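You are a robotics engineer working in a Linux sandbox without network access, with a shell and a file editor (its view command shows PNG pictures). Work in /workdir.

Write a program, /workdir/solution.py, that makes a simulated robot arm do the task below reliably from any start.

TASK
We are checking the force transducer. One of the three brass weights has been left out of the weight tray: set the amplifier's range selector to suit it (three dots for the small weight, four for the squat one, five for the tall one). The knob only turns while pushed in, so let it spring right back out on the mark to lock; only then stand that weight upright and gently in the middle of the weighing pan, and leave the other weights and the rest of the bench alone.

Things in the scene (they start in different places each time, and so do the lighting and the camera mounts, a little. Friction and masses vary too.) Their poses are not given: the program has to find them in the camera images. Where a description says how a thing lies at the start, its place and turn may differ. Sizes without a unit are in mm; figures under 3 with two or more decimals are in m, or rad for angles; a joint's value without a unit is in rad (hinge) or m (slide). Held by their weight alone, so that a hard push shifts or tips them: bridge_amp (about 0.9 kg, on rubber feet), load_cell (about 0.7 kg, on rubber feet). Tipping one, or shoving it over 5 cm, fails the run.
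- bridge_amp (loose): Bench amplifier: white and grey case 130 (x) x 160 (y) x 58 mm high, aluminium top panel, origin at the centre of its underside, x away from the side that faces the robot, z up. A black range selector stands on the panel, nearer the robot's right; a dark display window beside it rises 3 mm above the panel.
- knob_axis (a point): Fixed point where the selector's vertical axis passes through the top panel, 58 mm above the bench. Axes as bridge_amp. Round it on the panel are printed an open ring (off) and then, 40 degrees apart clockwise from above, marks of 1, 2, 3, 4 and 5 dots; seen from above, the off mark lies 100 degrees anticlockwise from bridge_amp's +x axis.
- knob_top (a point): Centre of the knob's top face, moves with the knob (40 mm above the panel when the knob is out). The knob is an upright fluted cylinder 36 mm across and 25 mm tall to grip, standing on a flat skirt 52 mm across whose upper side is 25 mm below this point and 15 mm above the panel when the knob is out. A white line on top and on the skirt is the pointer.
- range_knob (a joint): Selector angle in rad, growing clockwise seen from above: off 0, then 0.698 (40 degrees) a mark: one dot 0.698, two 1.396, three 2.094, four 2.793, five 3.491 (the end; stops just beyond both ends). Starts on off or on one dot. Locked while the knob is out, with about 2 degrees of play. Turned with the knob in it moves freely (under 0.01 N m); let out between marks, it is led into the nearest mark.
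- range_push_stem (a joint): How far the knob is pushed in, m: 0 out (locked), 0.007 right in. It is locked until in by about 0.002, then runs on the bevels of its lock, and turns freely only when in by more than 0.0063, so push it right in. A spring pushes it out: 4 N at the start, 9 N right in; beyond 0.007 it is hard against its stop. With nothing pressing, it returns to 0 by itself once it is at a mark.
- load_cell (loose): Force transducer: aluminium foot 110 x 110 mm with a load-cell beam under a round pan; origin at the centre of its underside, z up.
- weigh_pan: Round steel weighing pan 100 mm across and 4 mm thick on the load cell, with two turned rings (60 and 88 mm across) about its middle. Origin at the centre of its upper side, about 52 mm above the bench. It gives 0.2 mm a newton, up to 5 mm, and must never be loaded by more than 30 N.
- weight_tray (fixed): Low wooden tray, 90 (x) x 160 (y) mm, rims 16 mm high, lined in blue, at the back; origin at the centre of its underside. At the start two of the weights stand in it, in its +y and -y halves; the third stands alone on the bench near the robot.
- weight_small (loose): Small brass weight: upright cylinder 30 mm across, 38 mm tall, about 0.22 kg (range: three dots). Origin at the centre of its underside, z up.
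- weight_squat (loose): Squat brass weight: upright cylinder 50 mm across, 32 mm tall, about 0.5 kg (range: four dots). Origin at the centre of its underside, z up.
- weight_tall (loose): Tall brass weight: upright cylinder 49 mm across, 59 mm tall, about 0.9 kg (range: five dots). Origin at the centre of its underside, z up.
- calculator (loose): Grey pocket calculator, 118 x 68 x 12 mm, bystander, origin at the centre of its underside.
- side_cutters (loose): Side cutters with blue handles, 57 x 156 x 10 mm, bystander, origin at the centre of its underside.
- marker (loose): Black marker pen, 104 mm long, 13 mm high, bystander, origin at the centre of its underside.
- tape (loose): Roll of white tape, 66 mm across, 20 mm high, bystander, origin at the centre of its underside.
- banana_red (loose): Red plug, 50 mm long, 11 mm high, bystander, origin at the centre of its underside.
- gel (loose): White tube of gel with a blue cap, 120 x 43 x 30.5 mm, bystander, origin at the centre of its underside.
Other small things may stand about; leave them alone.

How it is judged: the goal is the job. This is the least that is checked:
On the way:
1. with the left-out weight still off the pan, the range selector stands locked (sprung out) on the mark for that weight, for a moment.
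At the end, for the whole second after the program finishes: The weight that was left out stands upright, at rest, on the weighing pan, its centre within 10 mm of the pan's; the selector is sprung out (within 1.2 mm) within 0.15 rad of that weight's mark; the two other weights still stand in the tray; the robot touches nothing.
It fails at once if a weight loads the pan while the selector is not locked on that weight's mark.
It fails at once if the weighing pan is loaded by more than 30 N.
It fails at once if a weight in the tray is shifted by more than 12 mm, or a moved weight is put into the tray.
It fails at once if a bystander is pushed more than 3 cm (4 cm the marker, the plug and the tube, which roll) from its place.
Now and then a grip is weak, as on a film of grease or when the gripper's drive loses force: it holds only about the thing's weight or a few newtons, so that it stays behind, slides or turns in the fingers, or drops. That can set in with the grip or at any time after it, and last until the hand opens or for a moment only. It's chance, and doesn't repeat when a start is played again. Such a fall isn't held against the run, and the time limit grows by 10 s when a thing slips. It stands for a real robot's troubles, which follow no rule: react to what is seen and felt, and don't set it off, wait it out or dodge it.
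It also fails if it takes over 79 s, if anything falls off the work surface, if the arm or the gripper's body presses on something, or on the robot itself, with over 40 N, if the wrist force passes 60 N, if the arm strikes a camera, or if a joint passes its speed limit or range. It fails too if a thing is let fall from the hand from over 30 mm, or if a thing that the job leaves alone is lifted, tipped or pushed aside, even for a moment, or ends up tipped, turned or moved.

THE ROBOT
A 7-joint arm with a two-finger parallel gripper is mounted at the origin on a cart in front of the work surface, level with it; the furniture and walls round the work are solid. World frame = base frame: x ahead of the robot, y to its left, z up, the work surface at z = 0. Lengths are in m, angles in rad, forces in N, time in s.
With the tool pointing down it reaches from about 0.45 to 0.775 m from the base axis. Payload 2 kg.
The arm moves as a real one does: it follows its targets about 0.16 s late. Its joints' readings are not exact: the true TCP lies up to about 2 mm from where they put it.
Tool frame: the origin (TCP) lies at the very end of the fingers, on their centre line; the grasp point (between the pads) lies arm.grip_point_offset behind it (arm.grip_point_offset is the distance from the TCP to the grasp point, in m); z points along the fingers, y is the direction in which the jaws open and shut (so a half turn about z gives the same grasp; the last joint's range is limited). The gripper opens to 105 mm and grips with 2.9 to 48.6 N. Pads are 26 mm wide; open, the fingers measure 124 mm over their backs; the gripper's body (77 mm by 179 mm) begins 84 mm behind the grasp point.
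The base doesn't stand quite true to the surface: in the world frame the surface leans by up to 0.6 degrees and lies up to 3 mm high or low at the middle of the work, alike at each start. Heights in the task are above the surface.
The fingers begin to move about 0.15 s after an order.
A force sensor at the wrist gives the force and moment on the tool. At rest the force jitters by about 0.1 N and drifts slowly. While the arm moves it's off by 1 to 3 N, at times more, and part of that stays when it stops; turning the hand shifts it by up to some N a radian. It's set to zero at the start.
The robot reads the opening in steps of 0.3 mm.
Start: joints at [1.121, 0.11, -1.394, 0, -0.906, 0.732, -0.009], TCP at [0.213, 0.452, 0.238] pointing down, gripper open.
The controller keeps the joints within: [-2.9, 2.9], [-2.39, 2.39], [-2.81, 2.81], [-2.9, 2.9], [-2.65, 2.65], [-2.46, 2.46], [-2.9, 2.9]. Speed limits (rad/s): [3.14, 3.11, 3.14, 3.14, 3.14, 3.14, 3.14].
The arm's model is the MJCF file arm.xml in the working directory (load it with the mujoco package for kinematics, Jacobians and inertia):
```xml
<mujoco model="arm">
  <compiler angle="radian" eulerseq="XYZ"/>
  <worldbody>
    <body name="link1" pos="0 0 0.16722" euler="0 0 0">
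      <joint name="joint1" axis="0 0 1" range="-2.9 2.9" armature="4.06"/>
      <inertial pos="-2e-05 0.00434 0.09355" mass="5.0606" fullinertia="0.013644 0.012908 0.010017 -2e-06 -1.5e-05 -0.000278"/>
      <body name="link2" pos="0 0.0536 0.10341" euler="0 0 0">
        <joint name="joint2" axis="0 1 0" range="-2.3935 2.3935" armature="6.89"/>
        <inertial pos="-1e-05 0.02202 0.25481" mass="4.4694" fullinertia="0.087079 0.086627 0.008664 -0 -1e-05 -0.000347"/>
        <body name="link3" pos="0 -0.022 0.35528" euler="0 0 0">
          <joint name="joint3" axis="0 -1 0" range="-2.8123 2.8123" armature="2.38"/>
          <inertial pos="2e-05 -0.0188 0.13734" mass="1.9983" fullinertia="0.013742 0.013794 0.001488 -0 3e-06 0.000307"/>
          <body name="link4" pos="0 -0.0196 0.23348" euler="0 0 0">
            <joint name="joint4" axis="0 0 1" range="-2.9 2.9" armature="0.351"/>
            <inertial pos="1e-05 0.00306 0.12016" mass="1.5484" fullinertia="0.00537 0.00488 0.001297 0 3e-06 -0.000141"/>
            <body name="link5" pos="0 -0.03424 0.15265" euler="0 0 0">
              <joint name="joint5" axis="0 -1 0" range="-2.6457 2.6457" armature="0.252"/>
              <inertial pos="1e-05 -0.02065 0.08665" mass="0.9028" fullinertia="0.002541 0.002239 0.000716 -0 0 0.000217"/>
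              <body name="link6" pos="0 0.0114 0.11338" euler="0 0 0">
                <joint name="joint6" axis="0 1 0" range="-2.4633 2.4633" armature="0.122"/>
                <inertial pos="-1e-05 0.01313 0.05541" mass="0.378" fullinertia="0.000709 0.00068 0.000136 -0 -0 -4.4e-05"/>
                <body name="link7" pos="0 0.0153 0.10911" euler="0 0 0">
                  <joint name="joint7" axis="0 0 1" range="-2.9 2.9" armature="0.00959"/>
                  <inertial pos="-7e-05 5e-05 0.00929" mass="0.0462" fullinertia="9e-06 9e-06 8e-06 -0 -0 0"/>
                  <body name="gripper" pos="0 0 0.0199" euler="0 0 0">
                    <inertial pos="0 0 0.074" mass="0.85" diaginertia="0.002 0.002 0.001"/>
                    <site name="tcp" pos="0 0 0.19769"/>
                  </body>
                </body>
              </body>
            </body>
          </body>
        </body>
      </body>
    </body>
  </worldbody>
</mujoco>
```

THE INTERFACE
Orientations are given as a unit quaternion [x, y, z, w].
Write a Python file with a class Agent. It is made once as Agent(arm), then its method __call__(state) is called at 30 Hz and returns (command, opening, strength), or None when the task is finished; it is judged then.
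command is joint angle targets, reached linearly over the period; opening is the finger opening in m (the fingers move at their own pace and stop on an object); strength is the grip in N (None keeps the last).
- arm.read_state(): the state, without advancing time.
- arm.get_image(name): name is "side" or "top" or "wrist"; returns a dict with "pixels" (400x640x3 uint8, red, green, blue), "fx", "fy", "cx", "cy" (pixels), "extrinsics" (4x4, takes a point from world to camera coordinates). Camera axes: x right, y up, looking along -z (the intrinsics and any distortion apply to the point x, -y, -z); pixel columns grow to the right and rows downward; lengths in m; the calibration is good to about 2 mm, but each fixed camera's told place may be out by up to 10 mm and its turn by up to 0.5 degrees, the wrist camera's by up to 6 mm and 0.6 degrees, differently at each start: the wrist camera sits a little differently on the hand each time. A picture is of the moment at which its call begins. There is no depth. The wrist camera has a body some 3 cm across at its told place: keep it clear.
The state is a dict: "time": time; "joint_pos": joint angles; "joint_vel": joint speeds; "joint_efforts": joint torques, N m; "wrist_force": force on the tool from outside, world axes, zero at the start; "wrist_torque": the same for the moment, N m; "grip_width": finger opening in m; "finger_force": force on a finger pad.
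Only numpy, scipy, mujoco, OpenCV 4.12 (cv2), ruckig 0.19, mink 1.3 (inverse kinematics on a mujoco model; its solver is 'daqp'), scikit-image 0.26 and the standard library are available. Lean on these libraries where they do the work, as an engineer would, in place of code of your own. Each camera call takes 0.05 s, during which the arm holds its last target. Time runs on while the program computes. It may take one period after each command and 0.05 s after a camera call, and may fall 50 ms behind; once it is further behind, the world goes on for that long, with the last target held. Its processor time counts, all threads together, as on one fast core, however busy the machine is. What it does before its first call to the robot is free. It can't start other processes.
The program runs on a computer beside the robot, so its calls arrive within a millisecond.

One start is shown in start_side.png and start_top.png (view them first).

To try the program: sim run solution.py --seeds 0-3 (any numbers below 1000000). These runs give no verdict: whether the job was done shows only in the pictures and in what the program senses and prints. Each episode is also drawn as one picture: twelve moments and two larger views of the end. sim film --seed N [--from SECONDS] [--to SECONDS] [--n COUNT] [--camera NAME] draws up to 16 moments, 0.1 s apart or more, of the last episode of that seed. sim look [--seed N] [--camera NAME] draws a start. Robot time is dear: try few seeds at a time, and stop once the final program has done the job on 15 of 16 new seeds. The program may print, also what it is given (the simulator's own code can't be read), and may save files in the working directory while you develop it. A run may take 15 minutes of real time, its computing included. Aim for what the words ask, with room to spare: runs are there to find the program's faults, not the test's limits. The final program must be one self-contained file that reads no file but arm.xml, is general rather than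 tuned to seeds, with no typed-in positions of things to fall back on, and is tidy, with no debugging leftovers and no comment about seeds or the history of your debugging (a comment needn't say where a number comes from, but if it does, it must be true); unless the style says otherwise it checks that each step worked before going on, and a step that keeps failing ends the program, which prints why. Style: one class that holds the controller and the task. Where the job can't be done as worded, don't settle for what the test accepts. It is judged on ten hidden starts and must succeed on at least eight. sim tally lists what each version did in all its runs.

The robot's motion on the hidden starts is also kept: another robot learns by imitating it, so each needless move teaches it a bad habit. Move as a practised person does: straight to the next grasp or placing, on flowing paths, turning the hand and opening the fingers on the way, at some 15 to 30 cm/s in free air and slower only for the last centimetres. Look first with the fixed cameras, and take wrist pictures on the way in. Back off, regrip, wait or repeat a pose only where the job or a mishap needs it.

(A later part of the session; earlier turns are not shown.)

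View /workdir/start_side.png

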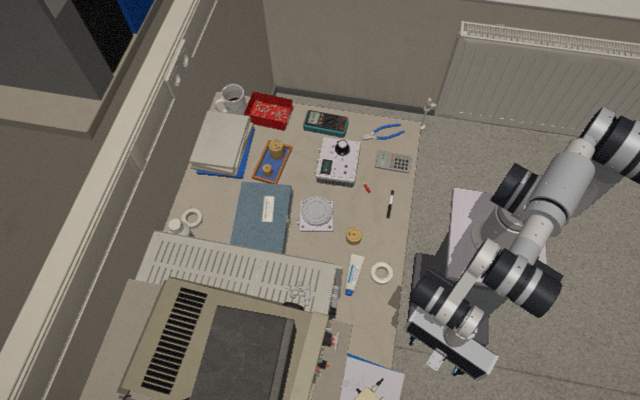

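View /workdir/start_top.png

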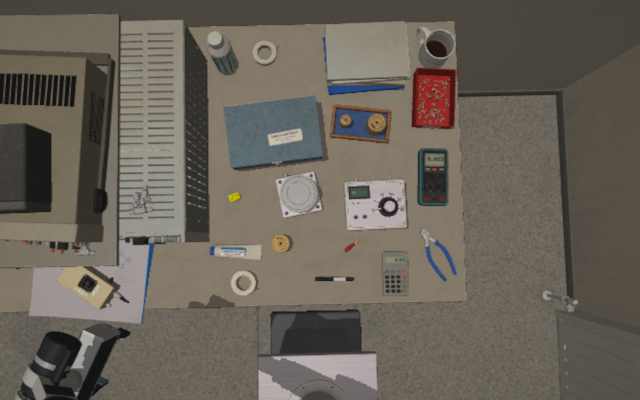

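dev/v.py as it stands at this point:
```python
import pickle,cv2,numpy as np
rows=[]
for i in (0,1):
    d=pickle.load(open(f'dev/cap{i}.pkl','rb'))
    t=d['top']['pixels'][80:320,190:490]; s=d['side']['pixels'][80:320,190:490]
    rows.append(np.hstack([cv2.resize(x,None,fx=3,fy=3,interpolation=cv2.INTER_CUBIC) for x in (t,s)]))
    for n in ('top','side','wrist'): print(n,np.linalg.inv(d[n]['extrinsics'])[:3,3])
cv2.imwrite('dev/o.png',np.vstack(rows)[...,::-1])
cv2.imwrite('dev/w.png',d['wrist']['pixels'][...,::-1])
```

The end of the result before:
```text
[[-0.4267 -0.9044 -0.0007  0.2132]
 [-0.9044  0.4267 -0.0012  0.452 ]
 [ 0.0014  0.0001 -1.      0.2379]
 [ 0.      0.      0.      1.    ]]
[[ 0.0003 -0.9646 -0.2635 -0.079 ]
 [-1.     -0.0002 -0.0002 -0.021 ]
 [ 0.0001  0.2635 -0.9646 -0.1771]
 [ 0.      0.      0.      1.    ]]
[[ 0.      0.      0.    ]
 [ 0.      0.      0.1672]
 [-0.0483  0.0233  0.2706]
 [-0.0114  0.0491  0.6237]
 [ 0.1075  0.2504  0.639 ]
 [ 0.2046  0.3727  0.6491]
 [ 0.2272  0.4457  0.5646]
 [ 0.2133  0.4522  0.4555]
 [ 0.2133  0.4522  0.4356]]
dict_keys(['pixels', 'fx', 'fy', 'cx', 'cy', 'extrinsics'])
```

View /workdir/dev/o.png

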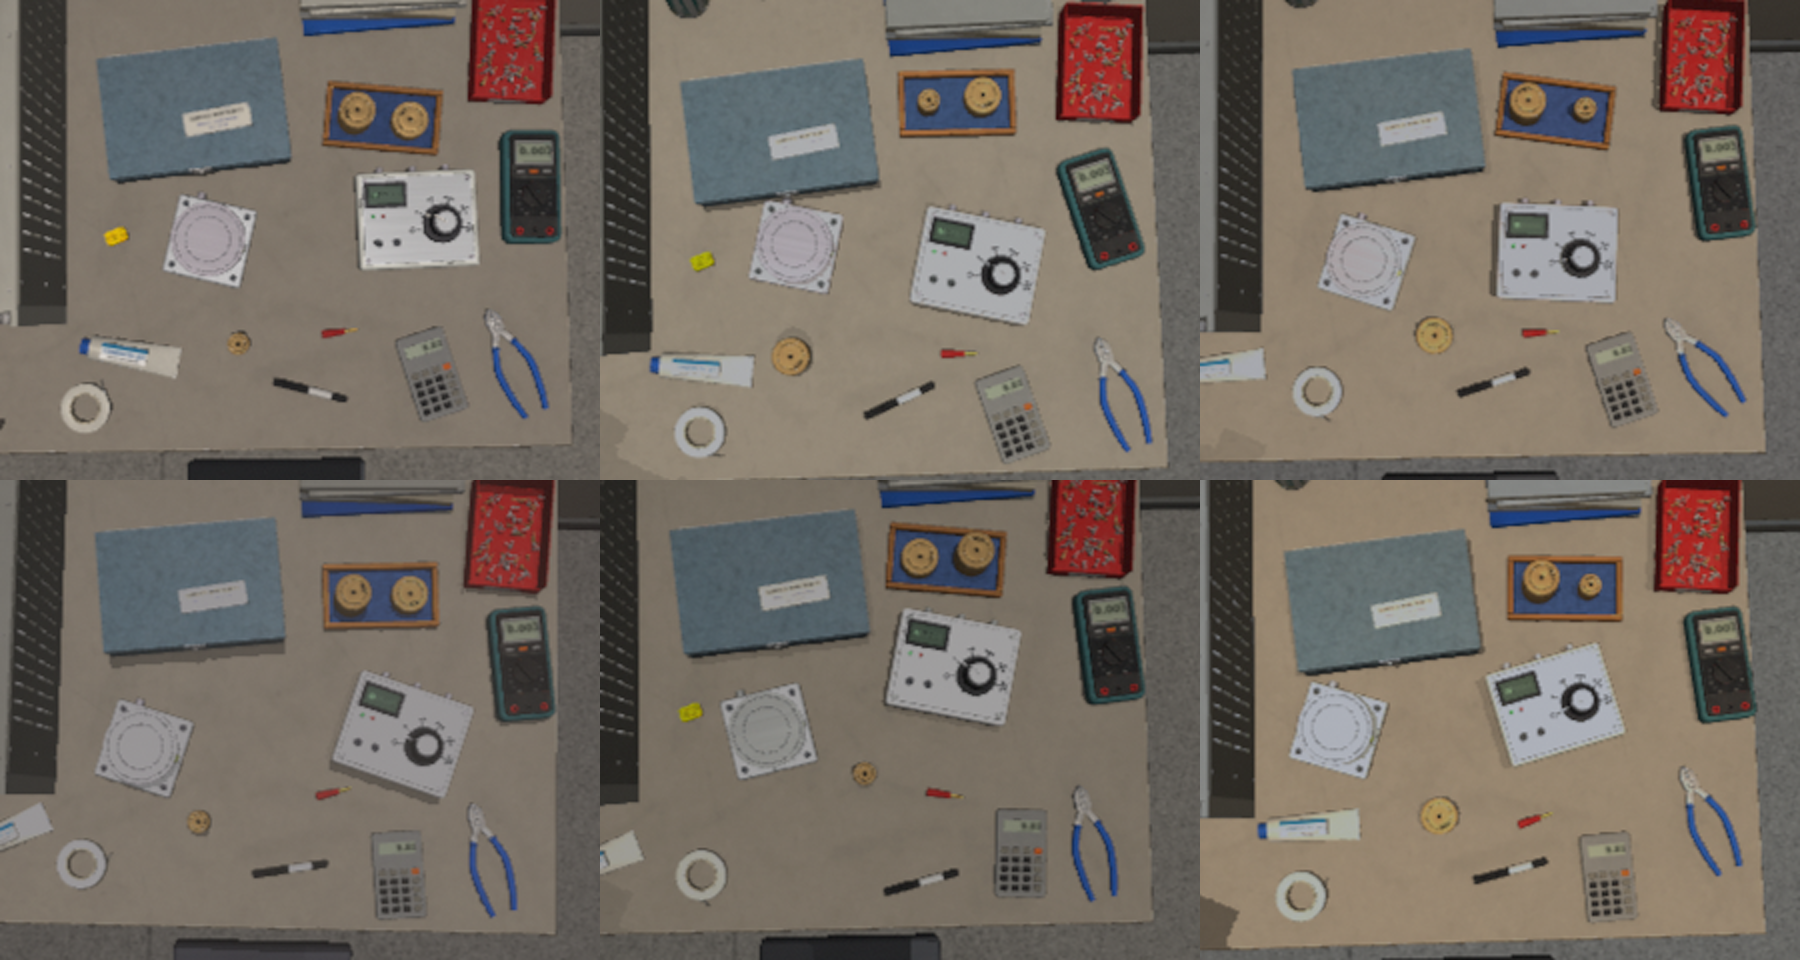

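```bash
cd /workdir; for s in $(seq 9 40); do sim look --seed $s --camera top >/dev/null; done; cat > dev/u.py <<'E'
import numpy as np, pickle, cv2
np.set_printoptions(precision=4,suppress=True,linewidth=160)
def back(im,u,v,z):
    T=np.linalg.inv(im['extrinsics']); d=T[:3,:3]@np.array([(u-im['cx'])/im['fx'],-(v-im['cy'])/im['fy'],-1])
    return T[:3,3]+d*(z-T[2,3])/d[2]
E
python - <<'E'
import sys; sys.path.insert(0,'dev')
from u import *
d=pickle.load(open('dev/cap0.pkl','rb'))
for n,(u,v,z) in dict(knob=(582,403,.098),pan=(346,384,.052),w=(278,505,.038),inst=(72,497,0)).items(): print(n,back(d['top'],190+u/3-.33,80+v/3-.33,z))
d=pickle.load(open('dev/cap1.pkl','rb'))
for n,(u,v,z) in dict(knob=(631,363,.098),pan=(270,360,.052),w=(311,499,.059),inst=(45,475,0)).items(): print(n,back(d['top'],190+u/3-.33,80+v/3-.33,z))
import mink,ruckig,inspect
print(inspect.signature(mink.solve_ik),inspect.signature(mink.FrameTask.__init__)); print(dir(ruckig),dir(ruckig.InputParameter))
E
```

```text
knob [ 0.5491 -0.1653  0.098 ]
pan [0.5681 0.036  0.052 ]
w [0.4617 0.0964 0.038 ]
inst [0.4682 0.2862 0.    ]
knob [ 0.5418 -0.2185  0.098 ]
pan [0.5526 0.0894 0.052 ]
w [0.4309 0.0554 0.059 ]
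inst [0.455  0.2982 0.    ]
(configuration: mink.configuration.Configuration, tasks: Sequence[mink.tasks.task.BaseTask], dt: float, solver: str, damping: float = 1e-12, safety_break: bool = False, limits: Optional[Sequence[mink.limits.limit.Limit]] = None, constraints: Optional[Sequence[mink.tasks.task.Task]] = None, **kwargs) -> numpy.ndarray (self, frame_name: 'str | int', frame_type: 'str', position_cost: 'npt.ArrayLike', orientation_cost: 'npt.ArrayLike', gain: 'float' = 1.0, lm_damping: 'float' = 0.0)
['Bound', 'BrakeProfile', 'Continuous', 'ControlInterface', 'Discrete', 'DurationDiscretization', 'Error', 'ErrorExecutionTimeCalculation', 'ErrorInvalidInput', 'ErrorPositionalLimits', 'ErrorSynchronizationCalculation', 'Finished', 'InputParameter', 'No', 'OutputParameter', 'Phase', 'Position', 'Profile', 'Result', 'Ruckig', 'RuckigError', 'Synchronization', 'Time', 'TimeIfNecessary', 'Trajectory', 'Velocity', 'Working', '__doc__', '__file__', '__loader__', '__name__', '__package__', '__spec__', '__version__'] ['__class__', '__delattr__', '__dir__', '__doc__', '__eq__', '__format__', '__ge__', '__getattribute__', '__getstate__', '__gt__', '__hash__', '__init__', '__init_subclass__', '__le__', '__lt__', '__module__', '__ne__', '__new__', '__reduce__', '__reduce_ex__', '__repr__', '__setattr__', '__sizeof__', '__str__', '__subclasshook__', 'control_interface', 'current_acceleration', 'current_position', 'current_velocity', 'degrees_of_freedom', 'duration_discretization', 'enabled', 'intermediate_positions', 'interrupt_calculation_duration', 'max_acceleration', 'max_jerk', 'max_position', 'max_velocity', 'min_acceleration', 'min_position', 'min_velocity', 'minimum_duration', 'per_dof_control_interface', 'per_dof_synchronization', 'per_section_max_acceleration', 'per_section_max_jerk', 'per_section_max_position', 'per_section_max_velocity', 'per_section_min_acceleration', 'per_section_min_position', 'per_section_min_velocity', 'per_section_minimum_duration', 'synchronization',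 'target_acceleration', 'target_position', 'target_velocity', 'validate']
```

```bash
cd /workdir; cat > dev/survey.py <<'E'
import numpy as np, pickle, time, os, mujoco, mink, ruckig
from scipy.spatial.transform import Rotation as Rot
DT=1/30
def Rz(psi):
    c,s=np.cos(psi),np.sin(psi)
    return np.array([[-c,-s,0],[-s,c,0],[0,0,-1.]])
class Agent:
    def __init__(s, arm):
        s.arm=arm; s.m=mujoco.MjModel.from_xml_path('arm.xml'); s.d=mujoco.MjData(s.m)
        s.cfg=mink.Configuration(s.m); s.ft=mink.FrameTask('tcp','site',1.,.5); s.pt=mink.PostureTask(s.m,[1e-4,1e-3,1e-3,1e-2,1e-3,1e-3,1e-5])
        s.gen=None; s.open=.105; s.force=15; s.log=[]; s.ims=[]
    def fk(s,q):
        s.d.qpos[:]=q; mujoco.mj_kinematics(s.m,s.d); T=np.eye(4); T[:3,:3]=s.d.site_xmat[0].reshape(3,3); T[:3,3]=s.d.site_xpos[0]; return T
    def __call__(s, st):
        s.st=st
        if s.gen is None:
            s.cfg.update(st['joint_pos']); s.pt.set_target(st['joint_pos']); T=s.fk(st['joint_pos'])
            s.p=np.r_[T[:3,3],np.arctan2(-T[1,0],-T[0,0])]; s.gen=s.task()
        try: next(s.gen)
        except StopIteration:
            pickle.dump((s.log,s.ims),open('dev/survey.pkl','wb')); return None
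        s.ft.set_target(mink.SE3.from_rotation_and_translation(mink.SO3.from_matrix(Rz(s.p[3])),s.p[:3]))
        for i in range(2): s.cfg.integrate_inplace(mink.solve_ik(s.cfg,[s.ft,s.pt],DT,'daqp',1e-8),DT)
        s.log.append(dict(st,cmd=s.p.copy(),T=s.fk(st['joint_pos']),open=s.open))
        return s.cfg.q.copy(),s.open,s.force
    def pic(s,tag):
        st=s.arm.read_state(); im=s.arm.get_image('wrist'); im['T']=s.fk(st['joint_pos']); im['st']=st; im['tag']=tag; s.ims.append(im)
    def wait(s,t):
        for i in range(int(t*30)): yield
    def go(s,p,v=.25,pics=0):
        r=ruckig.Ruckig(4); i=ruckig.InputParameter(4); tr=ruckig.Trajectory(4)
        i.current_position=s.p; i.target_position=p; i.max_velocity=[v,v,v,1.6]; i.max_acceleration=[.7,.7,.7,4]; i.max_jerk=[4,4,4,20]; i.synchronization=ruckig.Synchronization.Phase
        r.calculate(i,tr); t0=s.st['time'];k=0
        while True:
            k+=1
            if pics and k%pics==0: s.pic('mv')
            t=min(s.arm.read_state()['time']-t0+DT,tr.duration); s.p=np.array(tr.at_time(t)[0]); yield
            if t>=tr.duration: break
    def task(s):
        s.top=s.arm.get_image('top')
        K=[.5491,-.1653];P=[.5681,.036];W=[.4617,.0964]
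        s.open=.07
        yield from s.go([*K,.17,1.1],pics=8)
        for z,psi,o in ((.17,1.1,.07),(.125,1.1,.06),(.125,0,.06),(.125,-1.1,.036),(.125,-2.2,.05),(.17,-2.2,.105)):
            s.open=o
            yield from s.go([*K,z,psi]); yield from s.wait(.5); s.pic('k')
        s.open=.07
        yield from s.go([*W,.12,-1],pics=8);yield from s.wait(.4); s.pic('w')
        yield from s.go([*W,.065,-1]);yield from s.wait(.4); s.pic('w')
        yield from s.go([*P,.12,-1]);yield from s.wait(.4); s.pic('p')
E
sim run dev/survey.py --seeds 0; cat > dev/v.py <<'E'
from u import *
log,ims=pickle.load(open('dev/survey.pkl','rb'))
print(len(ims))
def sheet(L,f,n=3):
    L=[i['pixels'] for i in L]
    while len(L)%n: L.append(L[0]*0)
    cv2.imwrite(f,np.vstack([np.hstack(L[i:i+n]) for i in range(0,len(L),n)])[...,::-1])
sheet([i for i in ims if i['tag']=='mv'],'dev/o.png');sheet([i for i in ims if i['tag']!='mv'],'dev/w.png')
for i in ims: print(i['tag'],round(i['st']['time'],2),i['T'][:3,3],i['st']['joint_pos'],i['st']['wrist_force'],(np.linalg.inv(i['T'])@np.linalg.inv(i['extrinsics']))[:3,3],i['st']['grip_width'])
E
python dev/v.py
```

View /workdir/dev/o.png

View /workdir/dev/w.png

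```text
seed 0: ran (17.4 s)
  peaks (forces smoothed over 0.04 s; joint_speed as a share of its limit): {'wrist_N': 1.1, 'joint_speed': 0.5}
seed 0 drawn, picture: /workdir/pics/film_3_0.png
1 run
23
mv 0.28 [0.2141 0.4513 0.2393] [ 1.1189  0.1056 -1.3969  0.0001 -0.9061  0.7302 -0.0144] [-0.2715 -0.0521  0.1921] [-0.079  -0.021  -0.1771] 0.09688000000000001
mv 0.6 [0.239  0.406  0.2336] [ 1.0293  0.0336 -1.482   0.0001 -0.9261  0.6979 -0.1018] [-0.8486  0.1892 -0.0193] [-0.079  -0.021  -0.1771] 0.070238
mv 0.92 [0.2815 0.329  0.2256] [ 0.8528 -0.0656 -1.5933  0.0001 -0.9529  0.6584 -0.2732] [-0.2363 -0.4412 -0.9993] [-0.079  -0.021  -0.1771] 0.069892
mv 1.23 [0.3247 0.25   0.2169] [ 0.6452 -0.1253 -1.6656  0.0001 -0.9669  0.6313 -0.4768] [ 0.0701  0.2916 -0.2121] [-0.079  -0.021  -0.1771] 0.069892
mv 1.55 [0.3662 0.1702 0.2091] [ 0.4238 -0.1369 -1.6931  0.0001 -0.9681  0.6155 -0.6941] [-0.0372  0.5419  0.1182] [-0.079  -0.021  -0.1771] 0.069892
mv 1.87 [0.405  0.0905 0.198 ] [ 0.2089 -0.0956 -1.6828  0.0001 -0.949   0.6107 -0.9047] [ 0.5248 -0.2021 -0.0572] [-0.079  -0.021  -0.1771] 0.069892
mv 2.18 [0.4501 0.0124 0.1899] [ 0.0175 -0.0034 -1.6174  0.0001 -0.9138  0.6127 -1.0918] [-0.6047  0.201  -0.3896] [-0.079  -0.021  -0.1771] 0.069892
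mv 2.5 [ 0.4931 -0.0663  0.1816] [-0.1427  0.1252 -1.5072  0.0001 -0.871   0.6375 -1.2479] [-0.2132 -0.0982 -0.347 ] [-0.079  -0.021  -0.1771] 0.069892
mv 2.82 [ 0.5325 -0.1388  0.1735] [-0.2632  0.2666 -1.3687  0.     -0.8275  0.6783 -1.3631] [ 0.7628 -0.3573 -0.2083] [-0.079  -0.021  -0.1771] 0.069892
k 3.57 [ 0.549  -0.165   0.1701] [-0.2998  0.3281 -1.3039  0.0001 -0.8065  0.703  -1.4002] [ 0.1124 -0.015   0.0279] [-0.079  -0.021  -0.1771] 0.069892
k 4.78 [ 0.5492 -0.1653  0.1252] [-0.3002  0.3581 -1.3696  0.0001 -0.7761  0.6374 -1.4002] [ 0.1006  0.0186 -0.1825] [-0.079  -0.021  -0.1771] 0.059858
k 6.6 [ 0.5491 -0.1653  0.1251] [-0.3002  0.3581 -1.3698  0.0001 -0.7761  0.6373 -0.3003] [ 6.3445 -5.7468  0.0233] [-0.079  -0.021  -0.1771] 0.059858
k 8.42 [ 0.549  -0.1653  0.1247] [-0.3002  0.3589 -1.3698  0.0001 -0.7761  0.6373  0.7998] [  3.9333 -13.7252   0.1206] [-0.079  -0.021  -0.1771] 0.035984
k 10.23 [ 0.5491 -0.1653  0.1247] [-0.3002  0.3589 -1.3698  0.0001 -0.7761  0.6373  1.8998] [ -4.4246 -15.3974   0.2108] [-0.079  -0.021  -0.1771] 0.05017
k 11.45 [ 0.549  -0.1653  0.1697] [-0.3002  0.3291 -1.3037  0.0001 -0.8061  0.7031  1.8999] [ -4.571  -15.2745  -0.1962] [-0.079  -0.021  -0.1771] 0.104838
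mv 11.73 [ 0.5488 -0.1651  0.1718] [-0.3     0.3248 -1.3043  0.     -0.807   0.7031  1.8907] [ -3.5784 -16.5345   0.4864] [-0.079  -0.021  -0.1771] 0.09688000000000001
mv 12.05 [ 0.534  -0.1211  0.163 ] [-0.2313  0.2643 -1.3958  0.0001 -0.8193  0.6608  1.7568] [ -2.6563 -15.6611  -0.9275] [-0.079  -0.021  -0.1771] 0.070238
mv 12.37 [ 0.509  -0.0436  0.1488] [-0.0942  0.1787 -1.5259  0.0001 -0.8326  0.6028  1.5427] [  0.0282 -14.975   -1.0264] [-0.079  -0.021  -0.1771] 0.069892
mv 12.68 [0.483  0.0355 0.1337] [ 0.064   0.122  -1.6227  0.0001 -0.837   0.5582  1.3402] [  2.1502 -15.0567  -0.213 ] [-0.079  -0.021  -0.1771] 0.069892
mv 13.0 [0.4642 0.0882 0.1232] [ 0.1782  0.103  -1.6673  0.0001 -0.8369  0.535   1.215 ] [  4.2064 -13.4574   0.0444] [-0.079  -0.021  -0.1771] 0.069892
w 13.48 [0.4613 0.0959 0.1203] [ 0.1954  0.1025 -1.6748  0.0001 -0.8353  0.5301  1.1965] [  4.1248 -13.1125   0.0067] [-0.079  -0.021  -0.1771] 0.069892
w 14.67 [0.4619 0.0965 0.0654] [ 0.1964  0.1618 -1.7451  0.     -0.7794  0.4545  1.1964] [  4.3996 -13.3955   0.1569] [-0.079  -0.021  -0.1771] 0.069892
p 16.05 [0.5677 0.0365 0.1199] [ 0.0564  0.3508 -1.3909  0.0001 -0.7752  0.6247  1.0555] [  4.3077 -13.175    0.0448] [-0.079  -0.021  -0.1771] 0.069892
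```

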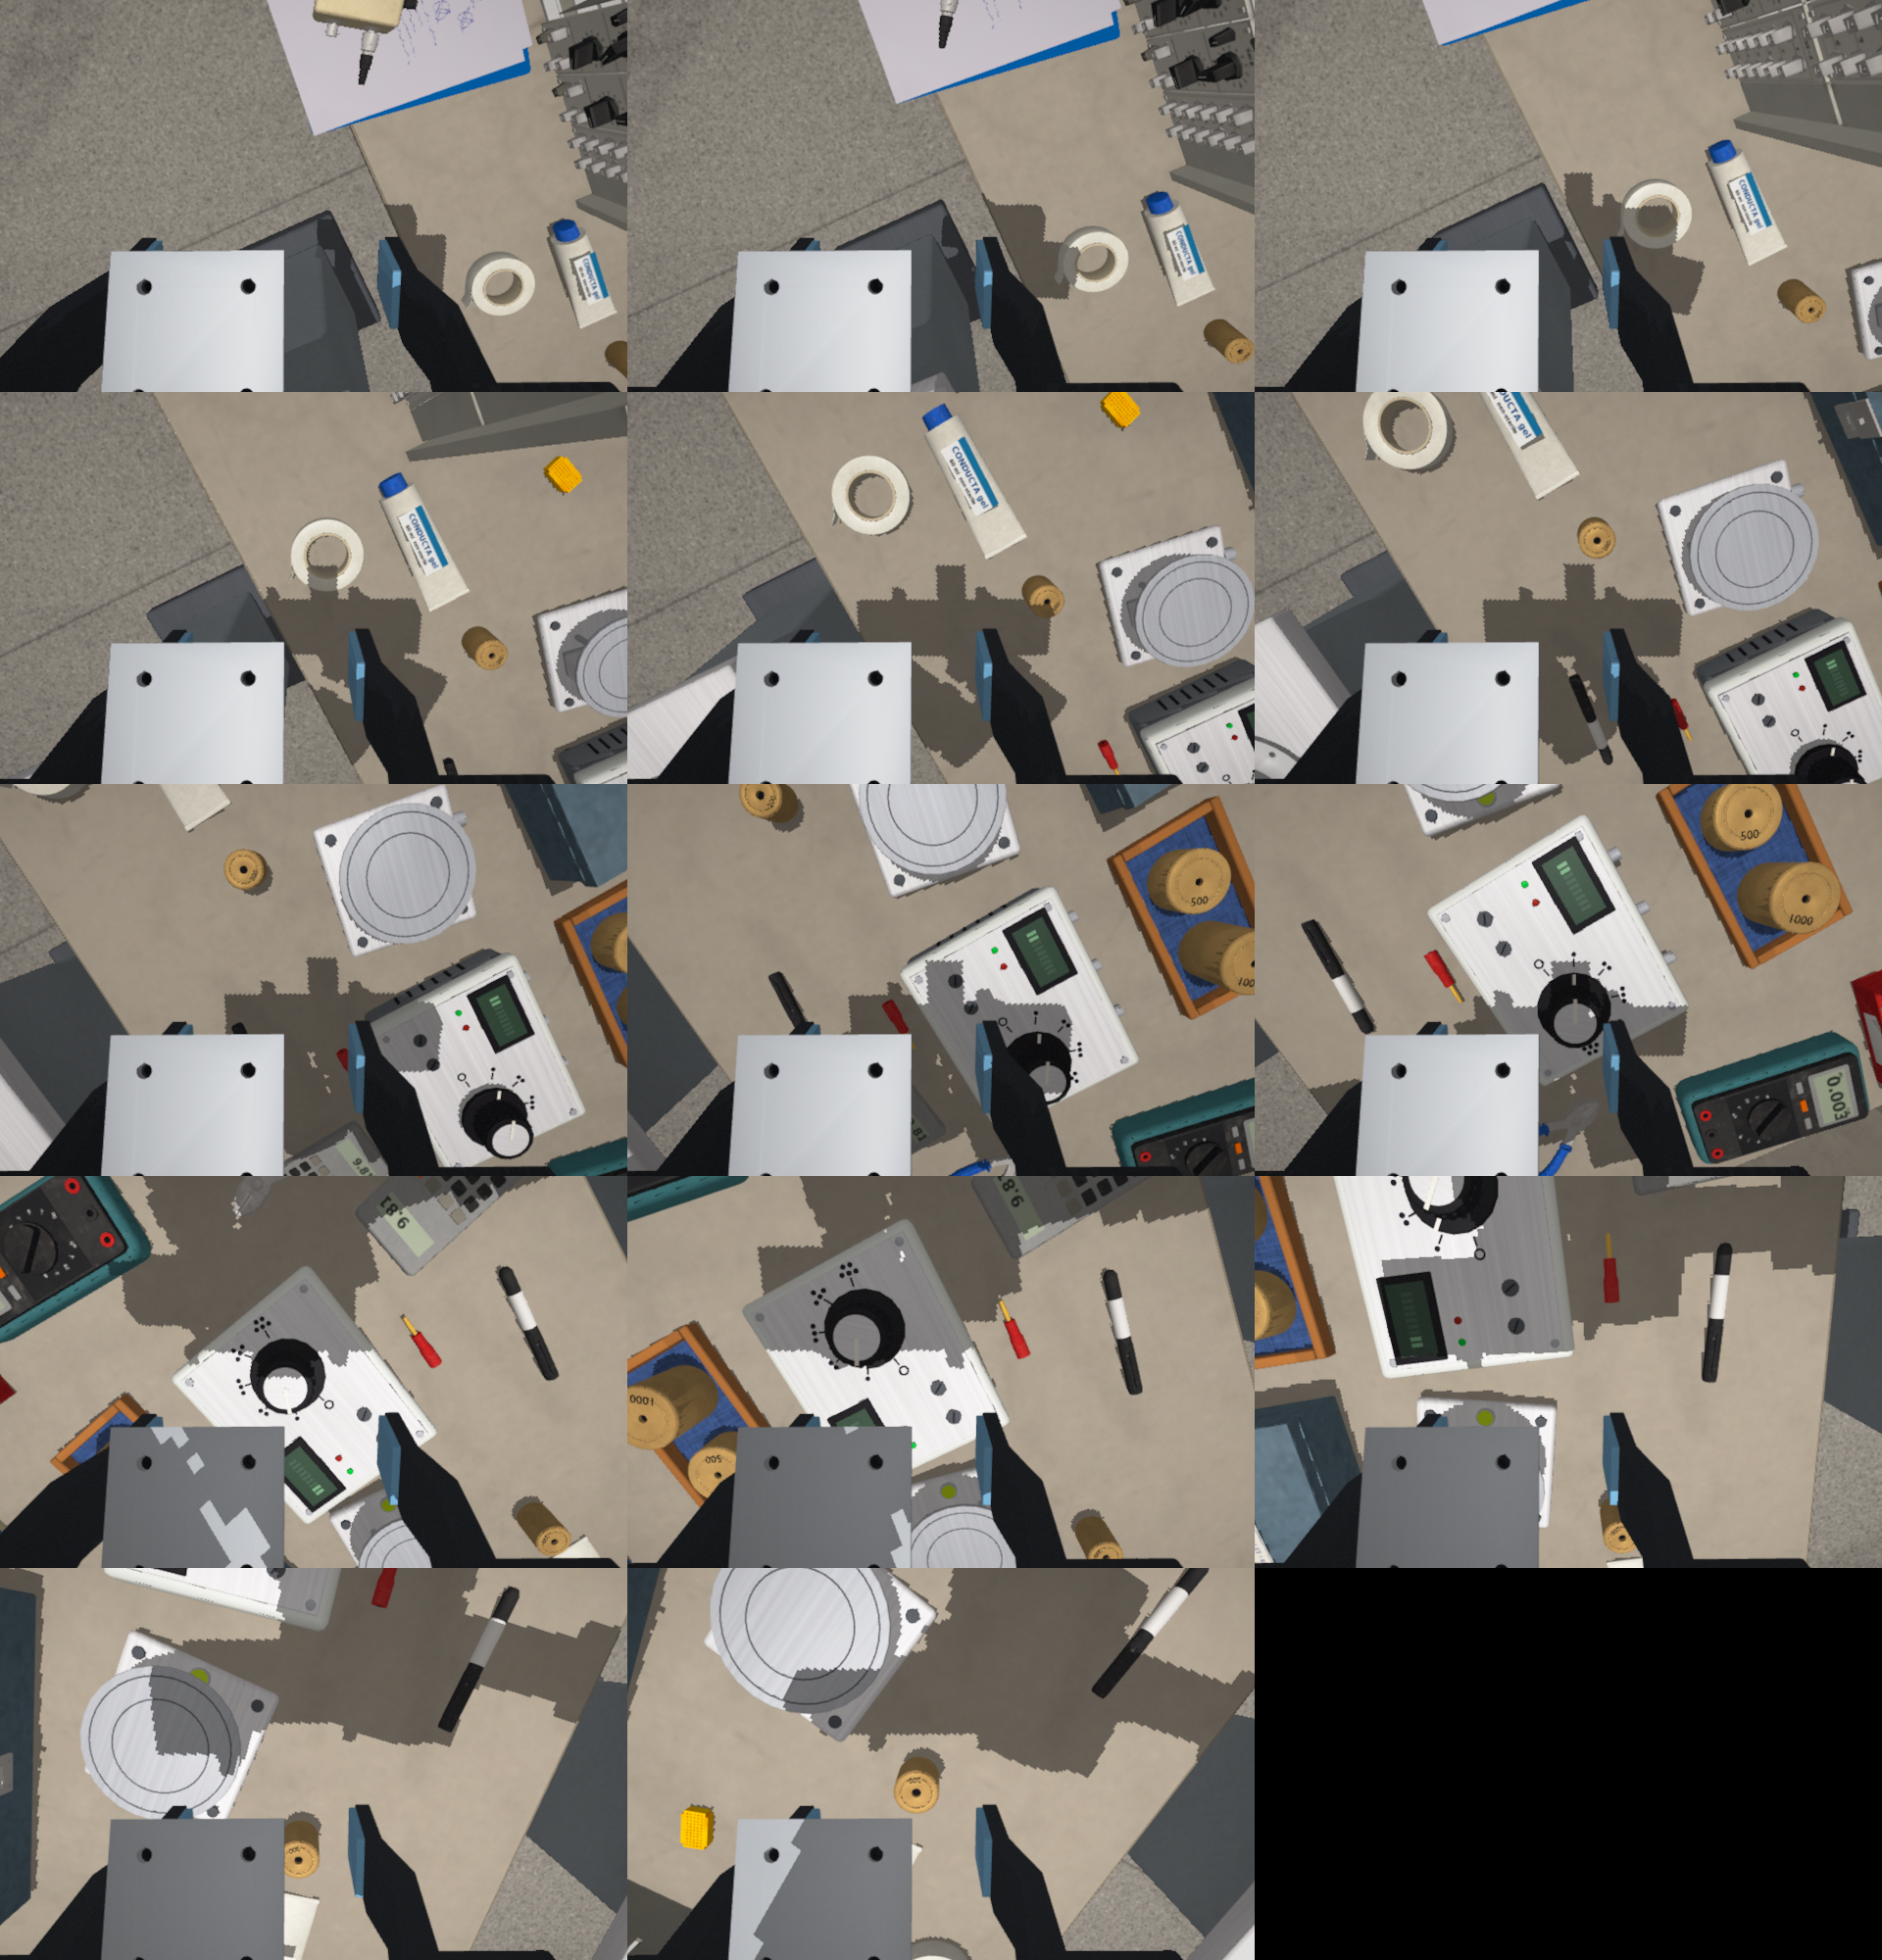

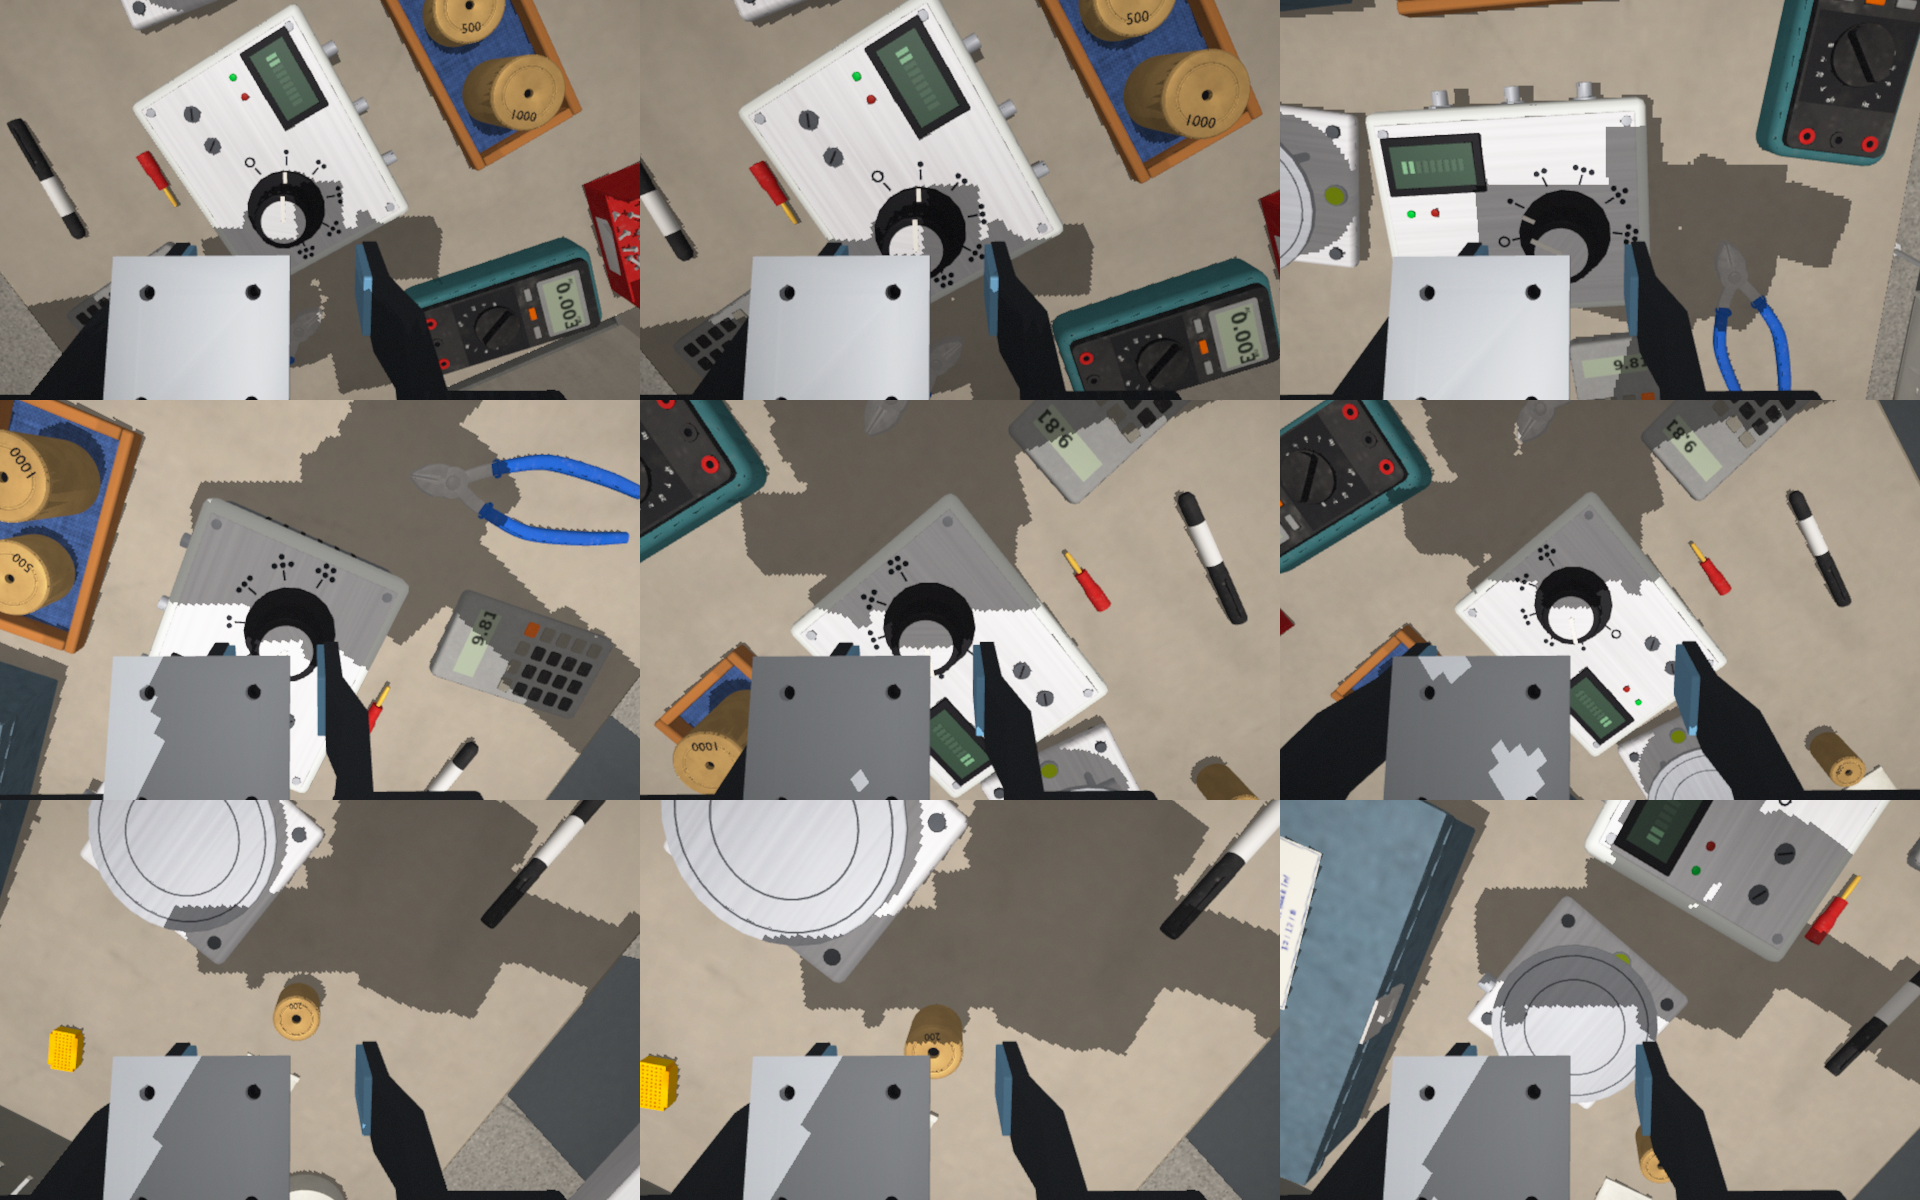

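```bash
cd /workdir; mkdir -p dev/top dev/wr; for i in $(seq 3 8); do cp pics/look_$i.png dev/top/$i.png; done; for i in $(seq 9 40); do cp pics/look_$i.png dev/top/$i.png; done;  for s in $(seq 0 15); do f=$(sim look --seed $s --camera wrist | sed 's/picture: //'); cp $f dev/wr/$s.png; done
python - <<'E'
import sys; sys.path.insert(0,'dev')
from u import *
L=[cv2.imread(f'dev/wr/{i}.png')[200:400,40:480] for i in range(16)]
cv2.imwrite('dev/o.png',np.vstack([np.hstack(L[i:i+4]) for i in range(0,16,4)]))
log,ims=pickle.load(open('dev/survey.pkl','rb'))
L=[cv2.resize(ims[i]['pixels'][225:365,x:x+100,::-1],None,fx=5,fy=5,interpolation=cv2.INTER_CUBIC) for i,x in ((0,350),(3,330),(21,330),(12,290),(0,110),(3,130),(21,130),(12,200))]
cv2.imwrite('dev/w.png',np.vstack([np.hstack(L[:4]),np.hstack(L[4:])]))
E
```

View /workdir/dev/o.png

View /workdir/dev/w.png

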